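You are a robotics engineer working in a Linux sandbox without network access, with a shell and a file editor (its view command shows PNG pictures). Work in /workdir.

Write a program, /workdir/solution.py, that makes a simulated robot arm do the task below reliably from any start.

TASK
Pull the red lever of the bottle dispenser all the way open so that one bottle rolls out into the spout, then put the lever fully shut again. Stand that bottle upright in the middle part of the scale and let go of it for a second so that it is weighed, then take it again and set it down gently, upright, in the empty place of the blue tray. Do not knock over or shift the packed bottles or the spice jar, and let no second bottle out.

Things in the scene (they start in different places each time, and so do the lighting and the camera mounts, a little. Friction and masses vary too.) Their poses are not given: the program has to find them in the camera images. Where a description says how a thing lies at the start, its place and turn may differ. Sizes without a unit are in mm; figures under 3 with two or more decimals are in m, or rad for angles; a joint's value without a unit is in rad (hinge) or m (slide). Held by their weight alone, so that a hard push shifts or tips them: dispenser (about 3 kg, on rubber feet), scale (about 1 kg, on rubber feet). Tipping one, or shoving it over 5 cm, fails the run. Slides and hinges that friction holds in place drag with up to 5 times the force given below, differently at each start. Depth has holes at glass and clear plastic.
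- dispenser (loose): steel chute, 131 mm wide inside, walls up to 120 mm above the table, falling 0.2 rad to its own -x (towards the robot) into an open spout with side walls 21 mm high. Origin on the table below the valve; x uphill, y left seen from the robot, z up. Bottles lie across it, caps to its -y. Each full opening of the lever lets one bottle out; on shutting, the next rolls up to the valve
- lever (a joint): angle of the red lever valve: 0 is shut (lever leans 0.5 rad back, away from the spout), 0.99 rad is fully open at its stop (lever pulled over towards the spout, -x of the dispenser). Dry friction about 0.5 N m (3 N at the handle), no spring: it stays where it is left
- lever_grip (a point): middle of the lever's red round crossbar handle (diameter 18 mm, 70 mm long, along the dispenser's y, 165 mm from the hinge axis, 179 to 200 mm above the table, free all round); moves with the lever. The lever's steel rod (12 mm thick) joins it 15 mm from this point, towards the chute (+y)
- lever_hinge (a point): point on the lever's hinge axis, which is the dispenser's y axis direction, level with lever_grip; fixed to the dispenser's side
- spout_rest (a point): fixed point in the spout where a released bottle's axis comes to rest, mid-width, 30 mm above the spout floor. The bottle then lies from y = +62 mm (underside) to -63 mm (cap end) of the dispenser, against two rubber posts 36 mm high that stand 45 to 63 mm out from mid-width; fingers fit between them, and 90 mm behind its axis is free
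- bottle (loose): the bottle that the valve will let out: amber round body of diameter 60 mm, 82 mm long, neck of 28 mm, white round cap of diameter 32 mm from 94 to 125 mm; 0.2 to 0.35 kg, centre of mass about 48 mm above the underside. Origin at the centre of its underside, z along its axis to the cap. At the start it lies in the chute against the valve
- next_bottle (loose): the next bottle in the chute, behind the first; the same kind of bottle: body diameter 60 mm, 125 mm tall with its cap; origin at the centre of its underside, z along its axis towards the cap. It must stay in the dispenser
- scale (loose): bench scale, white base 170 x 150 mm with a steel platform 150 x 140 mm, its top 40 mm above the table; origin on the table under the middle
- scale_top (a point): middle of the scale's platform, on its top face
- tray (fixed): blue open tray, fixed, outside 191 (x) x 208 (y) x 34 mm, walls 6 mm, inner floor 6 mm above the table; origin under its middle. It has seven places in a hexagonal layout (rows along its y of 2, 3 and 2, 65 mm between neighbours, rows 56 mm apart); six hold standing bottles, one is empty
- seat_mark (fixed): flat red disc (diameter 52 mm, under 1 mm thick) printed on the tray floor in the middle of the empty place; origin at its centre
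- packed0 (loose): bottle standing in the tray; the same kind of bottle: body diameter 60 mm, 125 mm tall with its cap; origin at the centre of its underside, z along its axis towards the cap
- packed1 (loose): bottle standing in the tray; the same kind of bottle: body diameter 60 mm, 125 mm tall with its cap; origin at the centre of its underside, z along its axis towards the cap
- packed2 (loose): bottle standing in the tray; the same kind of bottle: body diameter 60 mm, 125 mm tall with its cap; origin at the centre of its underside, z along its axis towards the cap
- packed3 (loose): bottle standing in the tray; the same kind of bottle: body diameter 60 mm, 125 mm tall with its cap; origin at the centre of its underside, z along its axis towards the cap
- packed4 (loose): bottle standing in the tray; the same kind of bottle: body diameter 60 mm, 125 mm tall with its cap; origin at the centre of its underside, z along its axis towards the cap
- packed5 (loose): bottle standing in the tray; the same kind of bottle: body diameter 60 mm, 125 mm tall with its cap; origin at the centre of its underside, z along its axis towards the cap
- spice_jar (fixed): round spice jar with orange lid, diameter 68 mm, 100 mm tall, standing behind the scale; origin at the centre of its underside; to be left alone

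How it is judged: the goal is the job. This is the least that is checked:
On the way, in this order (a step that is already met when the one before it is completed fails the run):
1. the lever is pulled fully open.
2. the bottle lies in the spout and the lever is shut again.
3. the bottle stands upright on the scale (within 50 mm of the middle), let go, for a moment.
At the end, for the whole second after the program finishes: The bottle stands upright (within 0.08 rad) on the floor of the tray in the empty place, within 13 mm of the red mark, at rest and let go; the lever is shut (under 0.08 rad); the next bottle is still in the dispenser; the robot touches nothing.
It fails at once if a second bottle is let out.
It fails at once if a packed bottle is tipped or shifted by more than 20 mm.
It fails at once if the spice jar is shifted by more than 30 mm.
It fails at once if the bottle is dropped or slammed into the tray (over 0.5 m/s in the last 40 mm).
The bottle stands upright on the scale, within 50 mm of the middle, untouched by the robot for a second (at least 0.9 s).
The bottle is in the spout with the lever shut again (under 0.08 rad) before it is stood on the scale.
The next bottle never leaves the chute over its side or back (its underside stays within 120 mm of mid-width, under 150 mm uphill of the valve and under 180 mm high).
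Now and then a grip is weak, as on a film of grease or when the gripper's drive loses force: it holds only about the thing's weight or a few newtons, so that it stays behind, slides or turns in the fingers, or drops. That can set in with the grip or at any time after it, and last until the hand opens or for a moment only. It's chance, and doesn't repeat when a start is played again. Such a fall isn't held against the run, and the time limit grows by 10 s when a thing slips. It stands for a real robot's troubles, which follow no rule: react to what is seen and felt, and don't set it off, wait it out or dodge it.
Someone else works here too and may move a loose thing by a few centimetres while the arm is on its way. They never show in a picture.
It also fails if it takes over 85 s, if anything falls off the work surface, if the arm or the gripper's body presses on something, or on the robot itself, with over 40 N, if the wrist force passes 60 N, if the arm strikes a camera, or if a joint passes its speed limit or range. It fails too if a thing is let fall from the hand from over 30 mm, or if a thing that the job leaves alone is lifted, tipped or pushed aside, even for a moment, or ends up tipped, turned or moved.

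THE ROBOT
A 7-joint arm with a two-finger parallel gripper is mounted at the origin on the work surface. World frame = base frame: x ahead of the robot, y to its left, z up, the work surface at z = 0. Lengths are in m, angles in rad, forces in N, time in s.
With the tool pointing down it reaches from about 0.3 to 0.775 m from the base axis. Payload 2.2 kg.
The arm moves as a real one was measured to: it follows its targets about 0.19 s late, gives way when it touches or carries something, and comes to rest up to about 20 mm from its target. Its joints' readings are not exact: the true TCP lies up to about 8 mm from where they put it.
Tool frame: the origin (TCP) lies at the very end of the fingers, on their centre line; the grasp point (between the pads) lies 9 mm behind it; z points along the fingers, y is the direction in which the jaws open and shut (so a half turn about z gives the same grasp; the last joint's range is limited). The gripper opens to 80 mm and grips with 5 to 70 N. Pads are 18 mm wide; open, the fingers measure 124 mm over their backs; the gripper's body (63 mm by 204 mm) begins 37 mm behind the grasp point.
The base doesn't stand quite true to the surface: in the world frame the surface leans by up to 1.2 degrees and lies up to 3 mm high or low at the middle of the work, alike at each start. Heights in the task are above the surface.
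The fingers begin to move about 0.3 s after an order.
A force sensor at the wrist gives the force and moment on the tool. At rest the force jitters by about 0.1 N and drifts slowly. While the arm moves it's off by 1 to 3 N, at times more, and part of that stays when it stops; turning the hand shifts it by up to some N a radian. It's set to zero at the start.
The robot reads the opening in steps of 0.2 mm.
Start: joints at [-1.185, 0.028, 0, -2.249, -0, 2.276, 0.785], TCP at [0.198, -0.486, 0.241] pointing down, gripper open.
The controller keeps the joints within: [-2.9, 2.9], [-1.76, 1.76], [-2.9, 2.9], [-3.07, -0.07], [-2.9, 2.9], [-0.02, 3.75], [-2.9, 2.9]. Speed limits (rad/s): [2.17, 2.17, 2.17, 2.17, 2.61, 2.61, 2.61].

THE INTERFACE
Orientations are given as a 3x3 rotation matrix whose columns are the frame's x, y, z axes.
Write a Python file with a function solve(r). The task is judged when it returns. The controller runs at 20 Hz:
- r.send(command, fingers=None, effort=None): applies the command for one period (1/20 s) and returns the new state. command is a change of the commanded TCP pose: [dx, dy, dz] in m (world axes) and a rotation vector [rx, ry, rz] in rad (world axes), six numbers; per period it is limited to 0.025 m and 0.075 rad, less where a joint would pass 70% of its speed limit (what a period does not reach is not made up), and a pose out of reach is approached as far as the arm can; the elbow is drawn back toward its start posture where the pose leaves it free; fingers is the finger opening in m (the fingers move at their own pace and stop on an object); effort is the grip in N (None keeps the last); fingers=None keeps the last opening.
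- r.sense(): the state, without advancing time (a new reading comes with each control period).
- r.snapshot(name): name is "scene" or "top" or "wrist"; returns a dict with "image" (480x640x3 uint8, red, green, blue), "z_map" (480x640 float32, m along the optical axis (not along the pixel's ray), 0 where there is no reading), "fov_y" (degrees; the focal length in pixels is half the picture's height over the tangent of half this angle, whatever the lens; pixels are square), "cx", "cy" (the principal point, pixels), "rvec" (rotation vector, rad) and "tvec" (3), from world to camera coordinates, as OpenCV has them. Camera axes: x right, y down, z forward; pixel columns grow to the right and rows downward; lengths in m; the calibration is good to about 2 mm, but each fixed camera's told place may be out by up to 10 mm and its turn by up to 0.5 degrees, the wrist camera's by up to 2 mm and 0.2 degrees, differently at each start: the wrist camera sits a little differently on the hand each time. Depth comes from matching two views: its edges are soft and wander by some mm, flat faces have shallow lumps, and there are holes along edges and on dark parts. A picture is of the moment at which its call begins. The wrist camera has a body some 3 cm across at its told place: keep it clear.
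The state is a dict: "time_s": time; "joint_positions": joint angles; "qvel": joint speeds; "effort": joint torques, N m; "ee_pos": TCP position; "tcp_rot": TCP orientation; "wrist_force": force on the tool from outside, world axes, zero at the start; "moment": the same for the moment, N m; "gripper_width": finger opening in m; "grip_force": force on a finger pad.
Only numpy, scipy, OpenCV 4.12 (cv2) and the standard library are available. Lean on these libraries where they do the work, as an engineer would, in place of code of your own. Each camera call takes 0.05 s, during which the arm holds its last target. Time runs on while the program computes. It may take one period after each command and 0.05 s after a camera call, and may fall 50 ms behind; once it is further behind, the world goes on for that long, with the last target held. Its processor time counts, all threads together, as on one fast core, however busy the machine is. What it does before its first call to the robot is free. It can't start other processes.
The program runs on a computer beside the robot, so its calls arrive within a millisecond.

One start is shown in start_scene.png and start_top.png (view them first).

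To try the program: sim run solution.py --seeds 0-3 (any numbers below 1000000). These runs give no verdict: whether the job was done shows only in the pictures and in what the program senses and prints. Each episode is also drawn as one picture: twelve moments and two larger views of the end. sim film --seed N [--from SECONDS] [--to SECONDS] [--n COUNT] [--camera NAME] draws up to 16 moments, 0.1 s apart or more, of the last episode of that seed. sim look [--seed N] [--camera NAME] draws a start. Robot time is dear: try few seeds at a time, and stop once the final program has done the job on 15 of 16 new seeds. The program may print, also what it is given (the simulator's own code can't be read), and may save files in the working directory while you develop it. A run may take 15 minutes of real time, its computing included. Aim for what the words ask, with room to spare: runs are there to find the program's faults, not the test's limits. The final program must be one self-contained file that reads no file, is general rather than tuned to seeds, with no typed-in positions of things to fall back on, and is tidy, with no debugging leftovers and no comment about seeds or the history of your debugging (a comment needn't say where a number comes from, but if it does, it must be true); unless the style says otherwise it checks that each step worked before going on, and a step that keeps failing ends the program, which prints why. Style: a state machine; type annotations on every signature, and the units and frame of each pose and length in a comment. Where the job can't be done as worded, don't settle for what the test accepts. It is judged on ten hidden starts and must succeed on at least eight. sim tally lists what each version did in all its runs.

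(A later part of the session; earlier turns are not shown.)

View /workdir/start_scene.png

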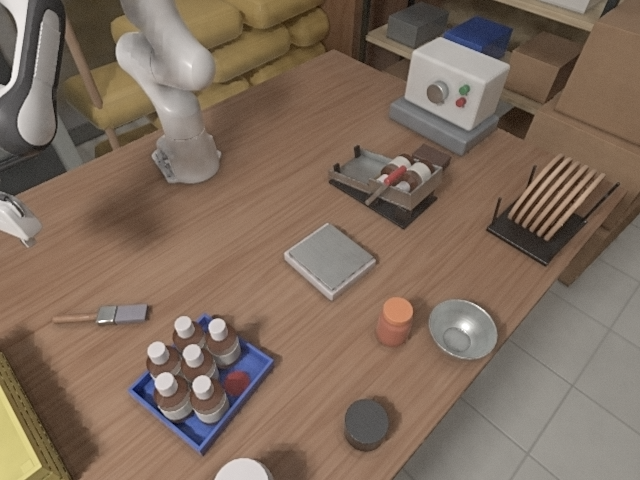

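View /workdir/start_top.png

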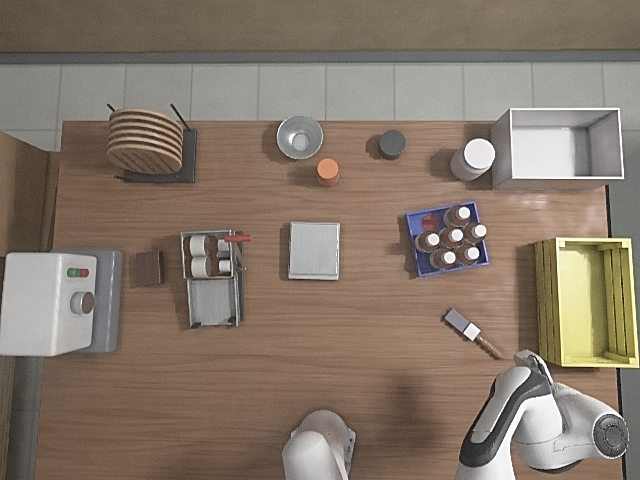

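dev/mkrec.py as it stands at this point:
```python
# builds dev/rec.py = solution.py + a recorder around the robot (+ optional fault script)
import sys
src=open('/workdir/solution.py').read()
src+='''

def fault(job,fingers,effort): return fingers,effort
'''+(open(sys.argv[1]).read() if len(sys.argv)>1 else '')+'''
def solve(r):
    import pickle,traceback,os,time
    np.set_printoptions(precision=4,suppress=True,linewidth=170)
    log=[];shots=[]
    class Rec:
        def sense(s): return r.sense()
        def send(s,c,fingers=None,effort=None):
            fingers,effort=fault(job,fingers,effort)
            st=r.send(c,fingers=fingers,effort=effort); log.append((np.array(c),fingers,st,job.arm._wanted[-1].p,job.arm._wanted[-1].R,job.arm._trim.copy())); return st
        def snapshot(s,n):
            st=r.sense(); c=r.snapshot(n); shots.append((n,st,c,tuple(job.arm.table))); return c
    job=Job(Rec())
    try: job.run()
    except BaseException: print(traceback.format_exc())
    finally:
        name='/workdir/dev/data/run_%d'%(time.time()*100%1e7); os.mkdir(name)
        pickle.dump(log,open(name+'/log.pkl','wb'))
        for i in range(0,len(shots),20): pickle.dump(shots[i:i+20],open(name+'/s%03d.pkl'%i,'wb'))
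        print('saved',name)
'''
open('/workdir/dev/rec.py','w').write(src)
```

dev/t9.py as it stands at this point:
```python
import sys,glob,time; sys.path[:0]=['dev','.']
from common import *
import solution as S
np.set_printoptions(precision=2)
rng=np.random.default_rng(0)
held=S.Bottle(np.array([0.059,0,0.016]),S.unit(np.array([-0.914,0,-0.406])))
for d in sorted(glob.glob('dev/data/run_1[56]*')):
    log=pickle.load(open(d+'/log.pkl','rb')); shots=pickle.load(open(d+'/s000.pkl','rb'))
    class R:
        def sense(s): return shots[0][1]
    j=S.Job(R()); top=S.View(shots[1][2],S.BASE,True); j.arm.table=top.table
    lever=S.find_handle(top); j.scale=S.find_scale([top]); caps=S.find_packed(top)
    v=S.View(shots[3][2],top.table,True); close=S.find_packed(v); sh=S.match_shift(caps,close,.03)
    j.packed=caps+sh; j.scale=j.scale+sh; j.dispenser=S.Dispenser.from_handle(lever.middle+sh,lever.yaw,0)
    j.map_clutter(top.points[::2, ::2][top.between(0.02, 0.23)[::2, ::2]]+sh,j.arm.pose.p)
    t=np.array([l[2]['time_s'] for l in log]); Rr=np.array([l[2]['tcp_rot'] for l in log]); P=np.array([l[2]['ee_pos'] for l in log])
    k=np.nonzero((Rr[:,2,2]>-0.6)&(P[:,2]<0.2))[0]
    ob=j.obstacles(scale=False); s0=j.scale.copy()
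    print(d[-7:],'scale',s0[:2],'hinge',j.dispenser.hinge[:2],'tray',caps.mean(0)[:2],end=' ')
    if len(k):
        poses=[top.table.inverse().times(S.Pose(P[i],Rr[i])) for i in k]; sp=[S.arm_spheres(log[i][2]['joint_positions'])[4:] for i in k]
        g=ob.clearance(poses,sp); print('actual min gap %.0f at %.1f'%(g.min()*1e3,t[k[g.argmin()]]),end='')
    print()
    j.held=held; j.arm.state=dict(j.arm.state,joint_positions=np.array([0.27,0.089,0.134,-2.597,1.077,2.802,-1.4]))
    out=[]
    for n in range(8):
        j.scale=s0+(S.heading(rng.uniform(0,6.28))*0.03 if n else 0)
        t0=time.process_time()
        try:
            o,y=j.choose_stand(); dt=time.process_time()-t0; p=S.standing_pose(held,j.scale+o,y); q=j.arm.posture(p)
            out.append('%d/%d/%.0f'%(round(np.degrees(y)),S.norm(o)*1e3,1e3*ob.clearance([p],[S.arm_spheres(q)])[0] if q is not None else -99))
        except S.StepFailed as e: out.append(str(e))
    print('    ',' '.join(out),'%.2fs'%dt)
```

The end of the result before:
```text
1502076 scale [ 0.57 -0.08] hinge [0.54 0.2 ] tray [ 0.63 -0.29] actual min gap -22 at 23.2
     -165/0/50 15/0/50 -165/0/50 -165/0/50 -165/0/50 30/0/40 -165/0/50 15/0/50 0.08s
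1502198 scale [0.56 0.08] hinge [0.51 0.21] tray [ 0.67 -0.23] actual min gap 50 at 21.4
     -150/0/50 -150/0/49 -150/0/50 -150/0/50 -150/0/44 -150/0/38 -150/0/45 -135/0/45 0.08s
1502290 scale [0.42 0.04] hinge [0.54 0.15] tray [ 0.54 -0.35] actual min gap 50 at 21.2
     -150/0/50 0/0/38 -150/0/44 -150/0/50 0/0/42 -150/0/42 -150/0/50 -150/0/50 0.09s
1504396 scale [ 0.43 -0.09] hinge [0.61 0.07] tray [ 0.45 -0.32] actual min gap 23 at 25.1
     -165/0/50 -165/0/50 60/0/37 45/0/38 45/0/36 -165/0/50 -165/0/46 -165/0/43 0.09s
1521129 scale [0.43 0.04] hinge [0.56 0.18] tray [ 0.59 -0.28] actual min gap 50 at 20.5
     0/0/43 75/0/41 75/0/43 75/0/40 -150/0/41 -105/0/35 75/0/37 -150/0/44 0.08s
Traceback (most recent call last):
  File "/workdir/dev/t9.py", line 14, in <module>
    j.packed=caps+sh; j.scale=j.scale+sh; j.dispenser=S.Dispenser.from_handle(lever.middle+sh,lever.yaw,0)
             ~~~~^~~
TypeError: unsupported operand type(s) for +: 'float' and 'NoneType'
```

```bash
cd /workdir && sed -i 's/    j.packed=caps+sh;/    if sh is None: continue\n    j.packed=caps+sh;/' dev/t9.py && python3 dev/t9.py | tail -14
```

```text
1535411 scale [ 0.49 -0.  ] hinge [0.5  0.11] tray [ 0.45 -0.31] actual min gap 37 at 25.0
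     -165/0/37 -135/0/37 -165/0/50 -165/0/38 -150/0/49 -150/0/42 -165/0/50 -150/0/35 0.13s
1546751 scale [0.5  0.03] hinge [0.5  0.22] tray [ 0.48 -0.16] actual min gap 38 at 24.2
     165/0/41 135/0/37 -150/0/39 -150/0/36 165/0/37 -150/0/34 135/0/34 -150/20/36 0.11s
1554389 scale [0.54 0.01] hinge [0.54 0.18] tray [ 0.65 -0.2 ] actual min gap 23 at 30.3
     -165/0/43 -165/0/50 -165/0/50 -150/0/46 -165/0/50 -150/0/50 -150/0/46 -150/0/48 0.11s
1576771 scale [ 0.45 -0.04] hinge [0.48 0.13] tray [ 0.44 -0.33] 
     -15/0/35 -165/0/50 -15/0/45 -165/0/48 -165/0/47 -165/0/50 -165/0/46 -165/0/45 0.13s
1586374 scale [ 0.5  -0.03] hinge [0.6  0.07] tray [ 0.51 -0.25] actual min gap 50 at 31.5
     -165/0/50 -165/0/50 -165/0/40 -165/0/35 -165/0/39 -165/0/34 -165/0/45 -165/0/44 0.12s
1605888 scale [ 0.45 -0.04] hinge [0.48 0.13] tray [ 0.44 -0.33] actual min gap 29 at 26.8
     -15/0/35 -165/0/50 -165/0/50 -165/0/50 -165/0/50 -165/0/50 -165/0/50 -165/0/50 0.15s
1634101 scale [ 0.52 -0.15] hinge [0.55 0.07] tray [ 0.51 -0.38] actual min gap -17 at 22.6
     -180/0/50 -180/0/50 -180/0/50 -15/0/40 -15/0/40 -15/0/43 -15/0/46 -15/0/41 0.12s
```

```bash
cd /workdir && cat > dev/force_yaw.py <<'EOF'
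_cs=Job.choose_stand
def cs(self):
    out=_cs(self); print('chosen',out)
    return out if self.failed_yaws else (np.zeros(3),np.radians(30))
Job.choose_stand=cs
EOF
python3 dev/mkrec.py dev/force_yaw.py && cp dev/rec.py dev/fault_run.py && sim run dev/fault_run.py --seeds 101
```

```text
seed 101: ran (42.63 s, 0.53 s of it while the program computed)
  peaks (forces smoothed over 0.04 s; joint_speed as a share of its limit): {'wrist_N': 11.43, 'joint_speed': 0.6}
  printed:
      0.0 s  SURVEY
      1.8 s  TAKE_LEVER
      5.8 s  OPEN_LEVER
      9.0 s  SHUT_LEVER
     13.1 s  PICK_BODY
     17.7 s  STAND_ON_SCALE
    chosen (array([0., 0., 0.]), np.float64(-3.141592653589793))
     21.9 s  STAND_ON_SCALE failed: something holds the arm up
     21.9 s  STAND_ON_SCALE
    chosen (array([0., 0., 0.]), np.float64(-0.5235987755982988))
     27.2 s  WEIGH
     29.6 s  the bottle stands 9 mm from the scale's middle
     29.6 s  PICK_CAP
     32.7 s  SEAT_IN_TRAY
     40.0 s  CHECK_TRAY
     41.2 s  the bottle stands 0.5 mm from its place's middle; the packed bottles in view have moved by up to 1.1 mm
     41.2 s  done
    saved /workdir/dev/data/run_1660164
seed 101 drawn, picture: /workdir/pics/film_24_101.png
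1 run
```

View /workdir/pics/film_24_101.png

```bash
cd /workdir && awk 'length>108{print FILENAME": "FNR": "length}' solution.py; grep -n "joint_travel" solution.py; md5sum solution.py; sim run solution.py --seeds 200-203
```

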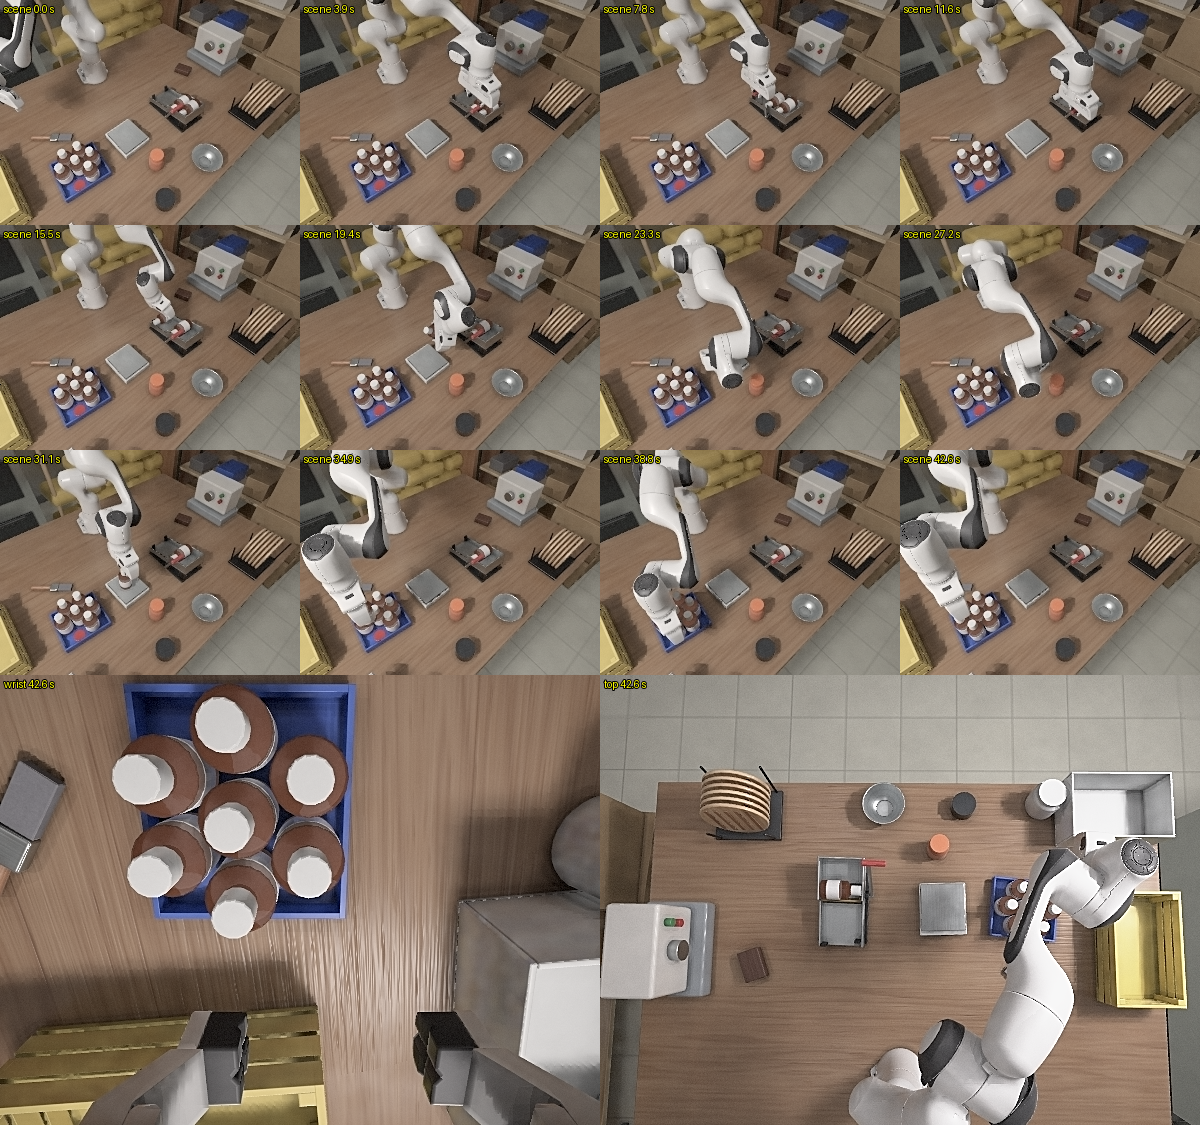

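```text
827543bb7151bc9bd4a15fbb36789a59  solution.py
seed 200: ran (54.48 s, 0.57 s of it while the program computed)
  peaks (forces smoothed over 0.04 s; joint_speed as a share of its limit): {'wrist_N': 10.65, 'joint_speed': 0.62}
  printed:
      0.0 s  SURVEY
      1.9 s  TAKE_LEVER
      6.0 s  OPEN_LEVER
      9.0 s  SHUT_LEVER
     13.0 s  PICK_BODY
     21.1 s  PICK_BODY failed: the bottle was slipping in the fingers, and has been put back
     21.1 s  FIND_BOTTLE
     24.1 s  PICK_BODY
     29.3 s  STAND_ON_SCALE
     37.3 s  WEIGH
     41.4 s  the bottle stands 8 mm from the scale's middle
     41.4 s  PICK_CAP
     44.6 s  SEAT_IN_TRAY
     51.9 s  CHECK_TRAY
     53.2 s  the bottle stands 0.5 mm from its place's middle; the packed bottles in view have moved by up to 0.9 mm
     53.2 s  done
seed 201: ran (37.83 s, 0.28 s of it while the program computed)
  peaks (forces smoothed over 0.04 s; joint_speed as a share of its limit): {'wrist_N': 11.31, 'joint_speed': 0.62}
  printed:
      0.0 s  SURVEY
      1.9 s  TAKE_LEVER
      5.9 s  OPEN_LEVER
      9.0 s  SHUT_LEVER
     13.3 s  PICK_BODY
     17.8 s  STAND_ON_SCALE
     23.8 s  WEIGH
     25.7 s  the bottle stands 11 mm from the scale's middle
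     25.7 s  PICK_CAP
     28.8 s  SEAT_IN_TRAY
     35.3 s  CHECK_TRAY
     36.5 s  the bottle stands 1.1 mm from its place's middle; the packed bottles in view have moved by up to 0.9 mm
     36.5 s  done
seed 202: ran (43.4 s, 0.45 s of it while the program computed)
  peaks (forces smoothed over 0.04 s; joint_speed as a share of its limit): {'wrist_N': 12.95, 'joint_speed': 0.56}
  printed:
      0.0 s  SURVEY
      2.0 s  TAKE_LEVER
      5.9 s  OPEN_LEVER
      9.6 s  SHUT_LEVER
     13.9 s  PICK_BODY
     18.5 s  STAND_ON_SCALE
     26.5 s  WEIGH
     30.4 s  the bottle stands 3 mm from the scale's middle
     30.4 s  PICK_CAP
     33.5 s  SEAT_IN_TRAY
     40.9 s  CHECK_TRAY
     42.1 s  the bottle stands 0.8 mm from its place's middle; the packed bottles in view have moved by up to 1.1 mm
     42.1 s  done
seed 203: ran (51.22 s, 0.42 s of it while the program computed)
  peaks (forces smoothed over 0.04 s; joint_speed as a share of its limit): {'wrist_N': 14.4, 'joint_speed': 0.58}; upsets: ['scale was moved 23 mm at 31.8 s']
  printed:
      0.0 s  SURVEY
      1.9 s  TAKE_LEVER
      6.0 s  OPEN_LEVER
      9.6 s  SHUT_LEVER
     13.9 s  PICK_BODY
     21.4 s  PICK_BODY failed: the bottle was slipping in the fingers, and has been put back
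     21.4 s  FIND_BOTTLE
     24.2 s  PICK_BODY
     29.1 s  STAND_ON_SCALE
     35.8 s  WEIGH
     38.2 s  the bottle stands 26 mm from the scale's middle
     38.2 s  PICK_CAP
     41.3 s  SEAT_IN_TRAY
     48.7 s  CHECK_TRAY
     49.9 s  the bottle stands 0.3 mm from its place's middle; the packed bottles in view have moved by up to 1.3 mm
     49.9 s  done
seed 200 drawn, picture: /workdir/pics/film_28_200.png
seed 201 drawn, picture: /workdir/pics/film_28_201.png
seed 202 drawn, picture: /workdir/pics/film_28_202.png
seed 203 drawn, picture: /workdir/pics/film_28_203.png
4 run
```

```bash
cd /workdir && sim film --seed 200 --from 16.2 --to 21.0 --n 16 --camera wrist; sim film --seed 203 --from 17.0 --to 21.4 --n 16 --camera wrist
```

View /workdir/pics/film_28_200.png

```text
picture: /workdir/pics/part_4_200.png
picture: /workdir/pics/part_5_203.png
```

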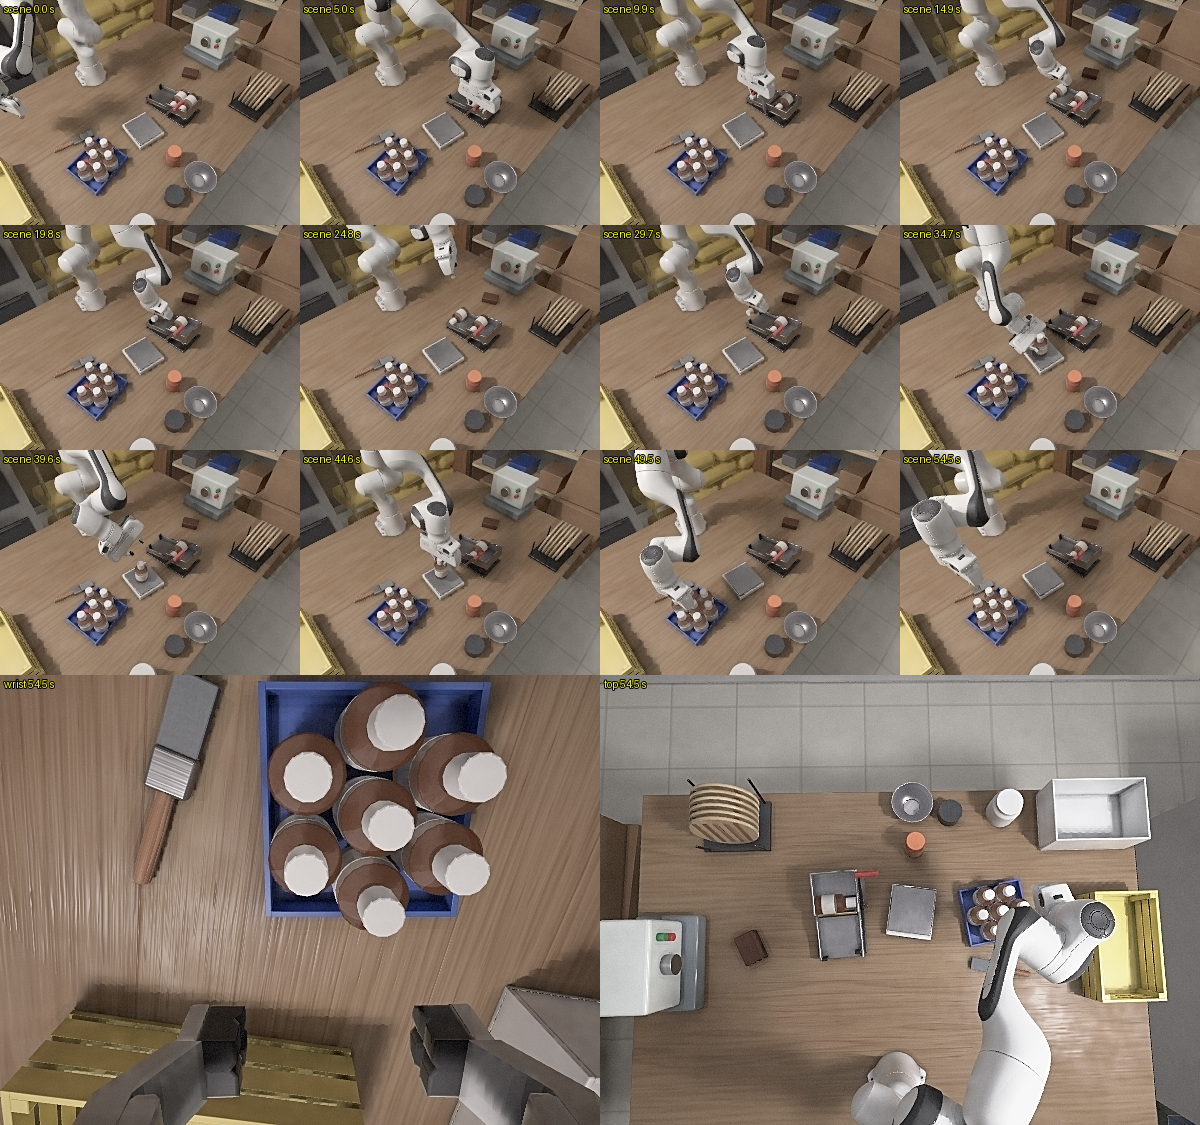

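View /workdir/pics/part_4_200.png

View /workdir/pics/part_5_203.png

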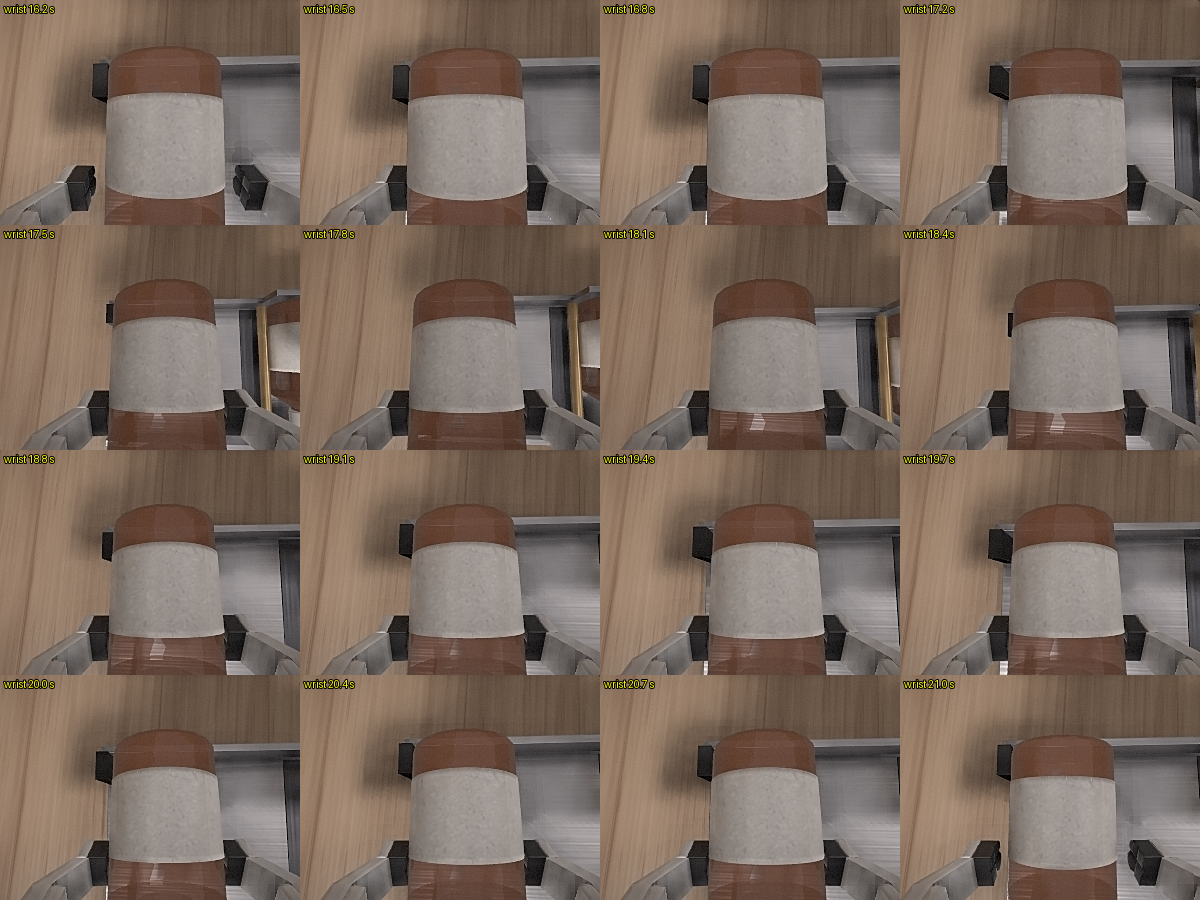

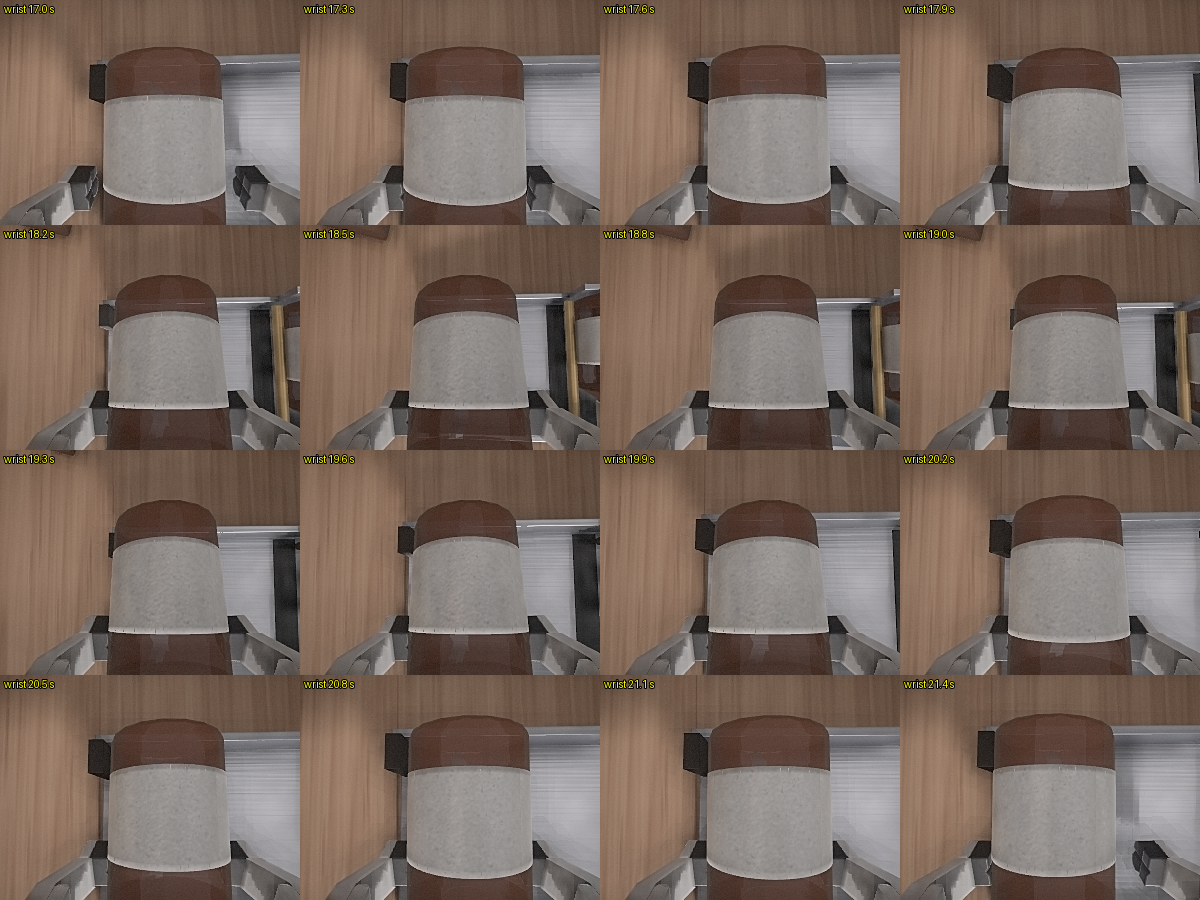

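```bash
cd /workdir && md5sum solution.py; sim run solution.py --seeds 204-207
```

```text
827543bb7151bc9bd4a15fbb36789a59  solution.py
seed 204: ran (38.78 s, 0.28 s of it while the program computed)
  peaks (forces smoothed over 0.04 s; joint_speed as a share of its limit): {'wrist_N': 11.38, 'joint_speed': 0.57}
  printed:
      0.0 s  SURVEY
      2.0 s  TAKE_LEVER
      5.8 s  OPEN_LEVER
      9.2 s  SHUT_LEVER
     13.3 s  PICK_BODY
     17.9 s  STAND_ON_SCALE
     24.1 s  WEIGH
     26.2 s  the bottle stands 2 mm from the scale's middle
     26.2 s  PICK_CAP
     29.3 s  SEAT_IN_TRAY
     36.2 s  CHECK_TRAY
     37.5 s  the bottle stands 0.3 mm from its place's middle; the packed bottles in view have moved by up to 0.8 mm
     37.5 s  done
seed 205: ran (42.03 s, 0.38 s of it while the program computed)
  peaks (forces smoothed over 0.04 s; joint_speed as a share of its limit): {'wrist_N': 10.92, 'joint_speed': 0.61}; upsets: ['scale was moved 21 mm at 9.5 s']
  printed:
      0.0 s  SURVEY
      2.1 s  TAKE_LEVER
      6.2 s  OPEN_LEVER
      9.4 s  SHUT_LEVER
     13.5 s  PICK_BODY
     18.1 s  STAND_ON_SCALE
     26.4 s  WEIGH
     29.8 s  the bottle stands 6 mm from the scale's middle
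     29.8 s  PICK_CAP
     32.9 s  SEAT_IN_TRAY
     39.5 s  CHECK_TRAY
     40.7 s  the bottle stands 1.1 mm from its place's middle; the packed bottles in view have moved by up to 1.2 mm
     40.7 s  done
seed 206: ran (43.86 s, 0.61 s of it while the program computed)
  peaks (forces smoothed over 0.04 s; joint_speed as a share of its limit): {'wrist_N': 11.15, 'joint_speed': 0.57}; upsets: ['scale was moved 22 mm at 21.9 s']
  printed:
      0.0 s  SURVEY
      2.0 s  TAKE_LEVER
      6.2 s  OPEN_LEVER
      9.6 s  SHUT_LEVER
     13.7 s  PICK_BODY
     18.2 s  STAND_ON_SCALE
     22.5 s  STAND_ON_SCALE failed: the scale has been moved
     22.5 s  STAND_ON_SCALE
     27.2 s  WEIGH
     30.8 s  the bottle stands 6 mm from the scale's middle
     30.8 s  PICK_CAP
     34.0 s  SEAT_IN_TRAY
     41.3 s  CHECK_TRAY
     42.6 s  the bottle stands 0.4 mm from its place's middle; the packed bottles in view have moved by up to 0.5 mm
     42.6 s  done
seed 207: ran (42.33 s, 0.58 s of it while the program computed)
  peaks (forces smoothed over 0.04 s; joint_speed as a share of its limit): {'wrist_N': 11.13, 'joint_speed': 0.6}; upsets: ['scale was moved 16 mm at 3.2 s']
  printed:
      0.0 s  SURVEY
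      1.9 s  TAKE_LEVER
      6.1 s  OPEN_LEVER
      9.4 s  SHUT_LEVER
     13.6 s  PICK_BODY
     18.2 s  STAND_ON_SCALE
     26.4 s  WEIGH
     29.3 s  the bottle stands 9 mm from the scale's middle
     29.3 s  PICK_CAP
     32.4 s  SEAT_IN_TRAY
     39.8 s  CHECK_TRAY
     41.0 s  the bottle stands 2.4 mm from its place's middle; the packed bottles in view have moved by up to 0.5 mm
     41.0 s  done
seed 204 drawn, picture: /workdir/pics/film_32_204.png
seed 205 drawn, picture: /workdir/pics/film_32_205.png
seed 206 drawn, picture: /workdir/pics/film_32_206.png
seed 207 drawn, picture: /workdir/pics/film_32_207.png
4 run
```

```bash
cd /workdir && cat > dev/ends.py <<'EOF'
import sys,glob,cv2,numpy as np,os
rows=[]
for s in sys.argv[1:]:
    f=max(glob.glob('/workdir/pics/film_*_%s.png'%s),key=os.path.getmtime); im=cv2.imread(f)[675:]
    im=cv2.resize(im,None,fx=.65,fy=.65,interpolation=cv2.INTER_AREA); cv2.putText(im,s,(10,50),0,1,(0,255,255),2); rows.append(im)
if len(rows)%2: rows.append(rows[0]*0)
cv2.imwrite('/workdir/dev/data/o.png',np.vstack([np.hstack(rows[i:i+2]) for i in range(0,len(rows),2)]))
EOF
python3 dev/ends.py 200 201 202 203 204 205 206 207
```

View /workdir/dev/data/o.png

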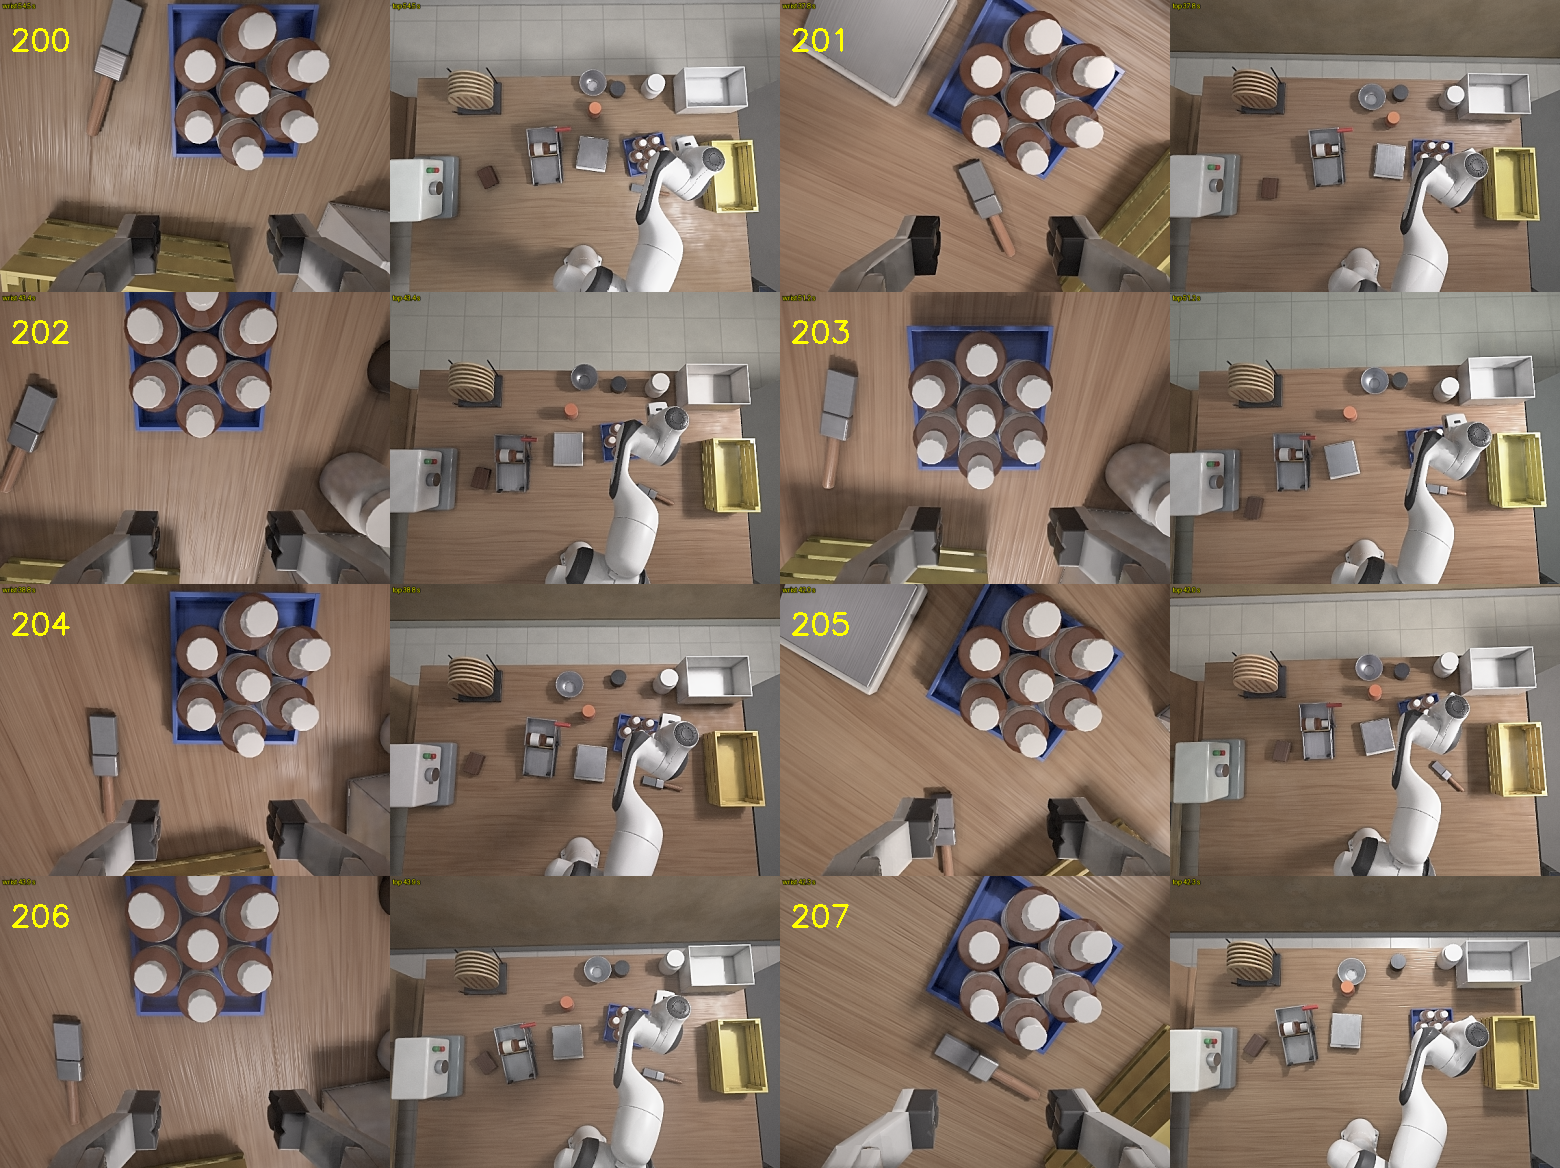

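```bash
cd /workdir && md5sum solution.py; sim run solution.py --seeds 208-211
```

```text
827543bb7151bc9bd4a15fbb36789a59  solution.py
seed 208: ran (37.76 s, 0.36 s of it while the program computed)
  peaks (forces smoothed over 0.04 s; joint_speed as a share of its limit): {'wrist_N': 11.2, 'joint_speed': 0.63}
  printed:
      0.0 s  SURVEY
      1.9 s  TAKE_LEVER
      6.1 s  OPEN_LEVER
      9.4 s  SHUT_LEVER
     13.5 s  PICK_BODY
     18.1 s  STAND_ON_SCALE
     24.2 s  WEIGH
     25.8 s  the bottle stands 1 mm from the scale's middle
     25.8 s  PICK_CAP
     28.9 s  SEAT_IN_TRAY
     35.2 s  CHECK_TRAY
     36.5 s  the bottle stands 1.1 mm from its place's middle; the packed bottles in view have moved by up to 0.6 mm
     36.5 s  done
seed 209: ran (40.71 s, 0.31 s of it while the program computed)
  peaks (forces smoothed over 0.04 s; joint_speed as a share of its limit): {'wrist_N': 10.93, 'joint_speed': 0.59}
  printed:
      0.0 s  SURVEY
      1.9 s  TAKE_LEVER
      5.8 s  OPEN_LEVER
      9.2 s  SHUT_LEVER
     13.4 s  PICK_BODY
     18.0 s  STAND_ON_SCALE
     25.8 s  WEIGH
     28.3 s  the bottle stands 10 mm from the scale's middle
     28.3 s  PICK_CAP
     31.5 s  SEAT_IN_TRAY
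     38.2 s  CHECK_TRAY
     39.4 s  the bottle stands 2.4 mm from its place's middle; the packed bottles in view have moved by up to 1.2 mm
     39.4 s  done
seed 210: ran (41.98 s, 0.48 s of it while the program computed)
  peaks (forces smoothed over 0.04 s; joint_speed as a share of its limit): {'wrist_N': 11.19, 'joint_speed': 0.55}; upsets: ['scale was moved 23 mm at 21.5 s']
  printed:
      0.0 s  SURVEY
      2.0 s  TAKE_LEVER
      5.9 s  OPEN_LEVER
      9.6 s  SHUT_LEVER
     13.8 s  PICK_BODY
     18.4 s  STAND_ON_SCALE
     22.7 s  STAND_ON_SCALE failed: the scale has been moved
     22.7 s  STAND_ON_SCALE
     27.1 s  WEIGH
     30.0 s  the bottle stands 11 mm from the scale's middle
     30.0 s  PICK_CAP
     33.2 s  SEAT_IN_TRAY
     39.4 s  CHECK_TRAY
     40.7 s  the bottle stands 2.1 mm from its place's middle; the packed bottles in view have moved by up to 1.1 mm
     40.7 s  done
seed 211: ran (39.86 s, 0.41 s of it while the program computed)
  peaks (forces smoothed over 0.04 s; joint_speed as a share of its limit): {'wrist_N': 9.11, 'joint_speed': 0.55}; upsets: ['scale was moved 22 mm at 20.2 s']
  printed:
      0.0 s  SURVEY
      1.9 s  TAKE_LEVER
      5.9 s  OPEN_LEVER
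      9.4 s  SHUT_LEVER
     13.4 s  PICK_BODY
     18.0 s  STAND_ON_SCALE
     24.6 s  WEIGH
     27.3 s  the bottle stands 30 mm from the scale's middle
     27.3 s  PICK_CAP
     30.5 s  SEAT_IN_TRAY
     37.3 s  CHECK_TRAY
     38.6 s  the bottle stands 1.6 mm from its place's middle; the packed bottles in view have moved by up to 1.2 mm
     38.6 s  done
seed 208 drawn, picture: /workdir/pics/film_36_208.png
seed 209 drawn, picture: /workdir/pics/film_36_209.png
seed 210 drawn, picture: /workdir/pics/film_36_210.png
seed 211 drawn, picture: /workdir/pics/film_36_211.png
4 run
```

```bash
cd /workdir && md5sum solution.py; sim run solution.py --seeds 212-215; python3 dev/ends.py 208 209 210 211 212 213 214 215
```

View /workdir/dev/data/o.png

```text
827543bb7151bc9bd4a15fbb36789a59  solution.py
seed 212: ran (42.92 s, 0.37 s of it while the program computed)
  peaks (forces smoothed over 0.04 s; joint_speed as a share of its limit): {'wrist_N': 11.23, 'joint_speed': 0.56}
  printed:
      0.0 s  SURVEY
      1.9 s  TAKE_LEVER
      5.7 s  OPEN_LEVER
      9.3 s  SHUT_LEVER
     13.3 s  PICK_BODY
     17.9 s  STAND_ON_SCALE
     25.8 s  WEIGH
     29.9 s  the bottle stands 4 mm from the scale's middle
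     29.9 s  PICK_CAP
     33.1 s  SEAT_IN_TRAY
     40.4 s  CHECK_TRAY
     41.6 s  the bottle stands 0.7 mm from its place's middle; the packed bottles in view have moved by up to 0.5 mm
     41.6 s  done
seed 213: ran (43.33 s, 0.38 s of it while the program computed)
  peaks (forces smoothed over 0.04 s; joint_speed as a share of its limit): {'wrist_N': 10.72, 'joint_speed': 0.61}
  printed:
      0.0 s  SURVEY
      1.9 s  TAKE_LEVER
      5.9 s  OPEN_LEVER
      9.1 s  SHUT_LEVER
     13.6 s  PICK_BODY
     18.1 s  STAND_ON_SCALE
     26.2 s  WEIGH
     30.3 s  the bottle stands 7 mm from the scale's middle
     30.3 s  PICK_CAP
     33.5 s  SEAT_IN_TRAY
     40.8 s  CHECK_TRAY
     42.0 s  the bottle stands 1.3 mm from its place's middle; the packed bottles in view have moved by up to 0.4 mm
     42.0 s  done
seed 214: ran (55.57 s, 0.47 s of it while the program computed)
  peaks (forces smoothed over 0.04 s; joint_speed as a share of its limit): {'wrist_N': 11.45, 'joint_speed': 0.63}; upsets: ['scale was moved 24 mm at 4.2 s']
  printed:
      0.0 s  SURVEY
      1.8 s  TAKE_LEVER
      5.7 s  OPEN_LEVER
      9.2 s  SHUT_LEVER
     13.9 s  PICK_BODY
     21.9 s  PICK_BODY failed: the bottle was slipping in the fingers, and has been put back
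     21.9 s  FIND_BOTTLE
     24.9 s  PICK_BODY
     30.1 s  STAND_ON_SCALE
     38.5 s  WEIGH
     43.2 s  the bottle stands 9 mm from the scale's middle
     43.2 s  PICK_CAP
     46.3 s  SEAT_IN_TRAY
     53.0 s  CHECK_TRAY
     54.3 s  the bottle stands 1.8 mm from its place's middle; the packed bottles in view have moved by up to 1.1 mm
     54.3 s  done
seed 215: ran (37.57 s, 0.22 s of it while the program computed)
  peaks (forces smoothed over 0.04 s; joint_speed as a share of its limit): {'wrist_N': 10.91, 'joint_speed': 0.61}; upsets: ['scale was moved 25 mm at 7.7 s']
  printed:
      0.0 s  SURVEY
      1.9 s  TAKE_LEVER
      6.0 s  OPEN_LEVER
      9.3 s  SHUT_LEVER
     13.2 s  PICK_BODY
     17.9 s  STAND_ON_SCALE
     23.9 s  WEIGH
     25.5 s  the bottle stands 1 mm from the scale's middle
     25.5 s  PICK_CAP
     28.6 s  SEAT_IN_TRAY
     35.0 s  CHECK_TRAY
     36.3 s  the bottle stands 0.9 mm from its place's middle; the packed bottles in view have moved by up to 0.8 mm
     36.3 s  done
seed 212 drawn, picture: /workdir/pics/film_40_212.png
seed 213 drawn, picture: /workdir/pics/film_40_213.png
seed 214 drawn, picture: /workdir/pics/film_40_214.png
seed 215 drawn, picture: /workdir/pics/film_40_215.png
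4 run
```

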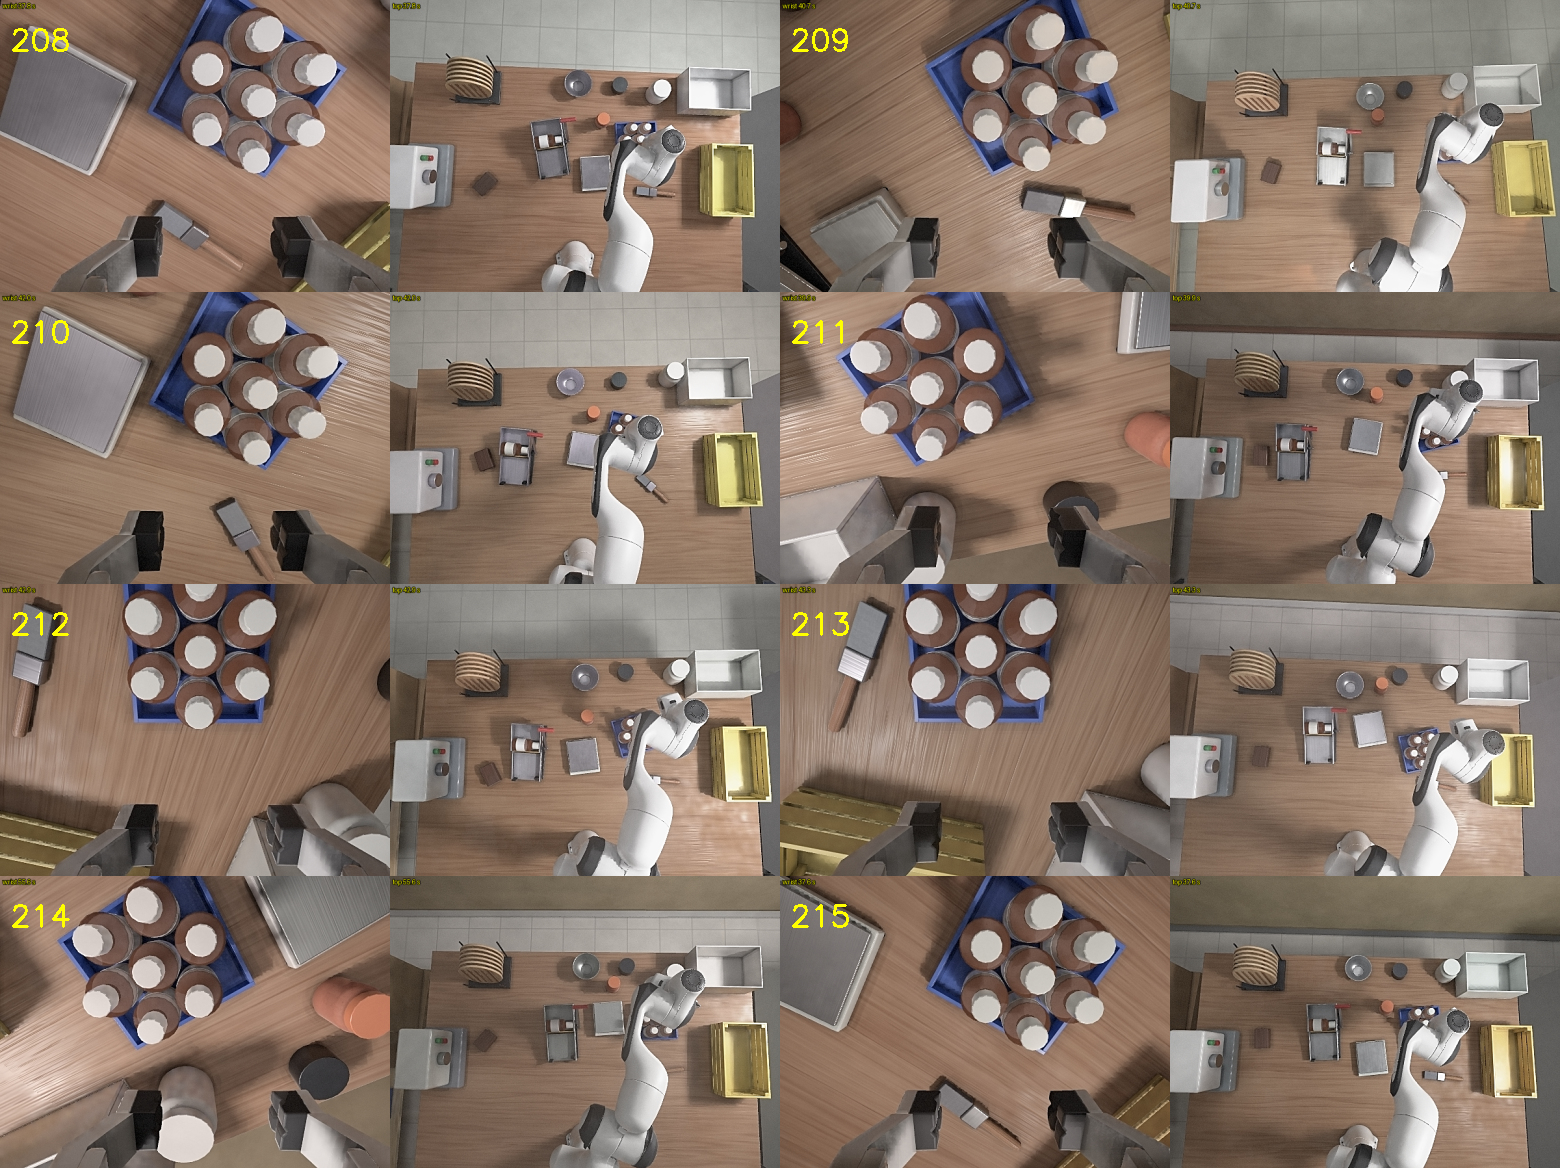

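```bash
cd /workdir && sim tally | tail -5; md5sum solution.py; wc -l solution.py; grep -n -E "open\(|import |print\(|self\.say" solution.py; python3 - <<'EOF'
import ast,re
src=open('/workdir/solution.py').read(); t=ast.parse(src)
for n in ast.walk(t):
    if isinstance(n,ast.FunctionDef):
        if n.returns is None: print('noret',n.name)
        for a in n.args.args+([n.args.vararg] if n.args.vararg else []):
            if a.annotation is None and a.arg!='self': print('noann',n.name,a.arg)
        if len(re.findall(r'\b'+n.name+r'\b',src))<2: print('unused',n.name)
EOF
rm -rf dev/data/run_* dev/data/*.pkl __pycache__ dev/__pycache__
```

```text
version 13, dev/fault_run.py: 1 runs, on seeds 13; peak wrist force 13 N, highest fall 0 mm, largest shift of a thing to be left alone 0 mm
version 14, solution.py: 4 runs, on seeds 100-103; peak wrist force 11 N, highest fall 0 mm, largest shift of a thing to be left alone 0 mm
version 15, dev/rec.py: 1 runs, on seeds 101; peak wrist force 10 N, highest fall 0 mm, largest shift of a thing to be left alone 0 mm
version 16, dev/fault_run.py: 1 runs, on seeds 101; peak wrist force 11 N, highest fall 0 mm, largest shift of a thing to be left alone 0 mm
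version 17, solution.py as it stands: 16 runs, on seeds 200-215; peak wrist force 14 N, highest fall 0 mm, largest shift of a thing to be left alone 0 mm
827543bb7151bc9bd4a15fbb36789a59  solution.py
1431 solution.py
9:from __future__ import annotations
11:from collections import Counter
12:from enum import Enum, auto
13:from typing import Any, Callable, Iterator, NamedTuple
15:import cv2
16:import numpy as np
17:from scipy.ndimage import uniform_filter1d
18:from scipy.optimize import least_squares
19:from scipy.spatial import cKDTree
20:from scipy.spatial.transform import Rotation
846:                self.say(f"giving up after {MAX_TRIES} tries of {state.name}: {trouble}")
848:            self.say(state.name)
853:                self.say(f"{state.name} failed: {trouble}")
856:        self.say("done")
867:        print(f"{self.arm.time:5.1f} s  {text}")
1331:        self.say(f"the bottle stands {1000 * off_middle:.0f} mm from the scale's middle")
1395:        self.say(f"the bottle stands {1000 * norm(error[:2]):.1f} mm from its place's middle; the packed "
unused solve
```

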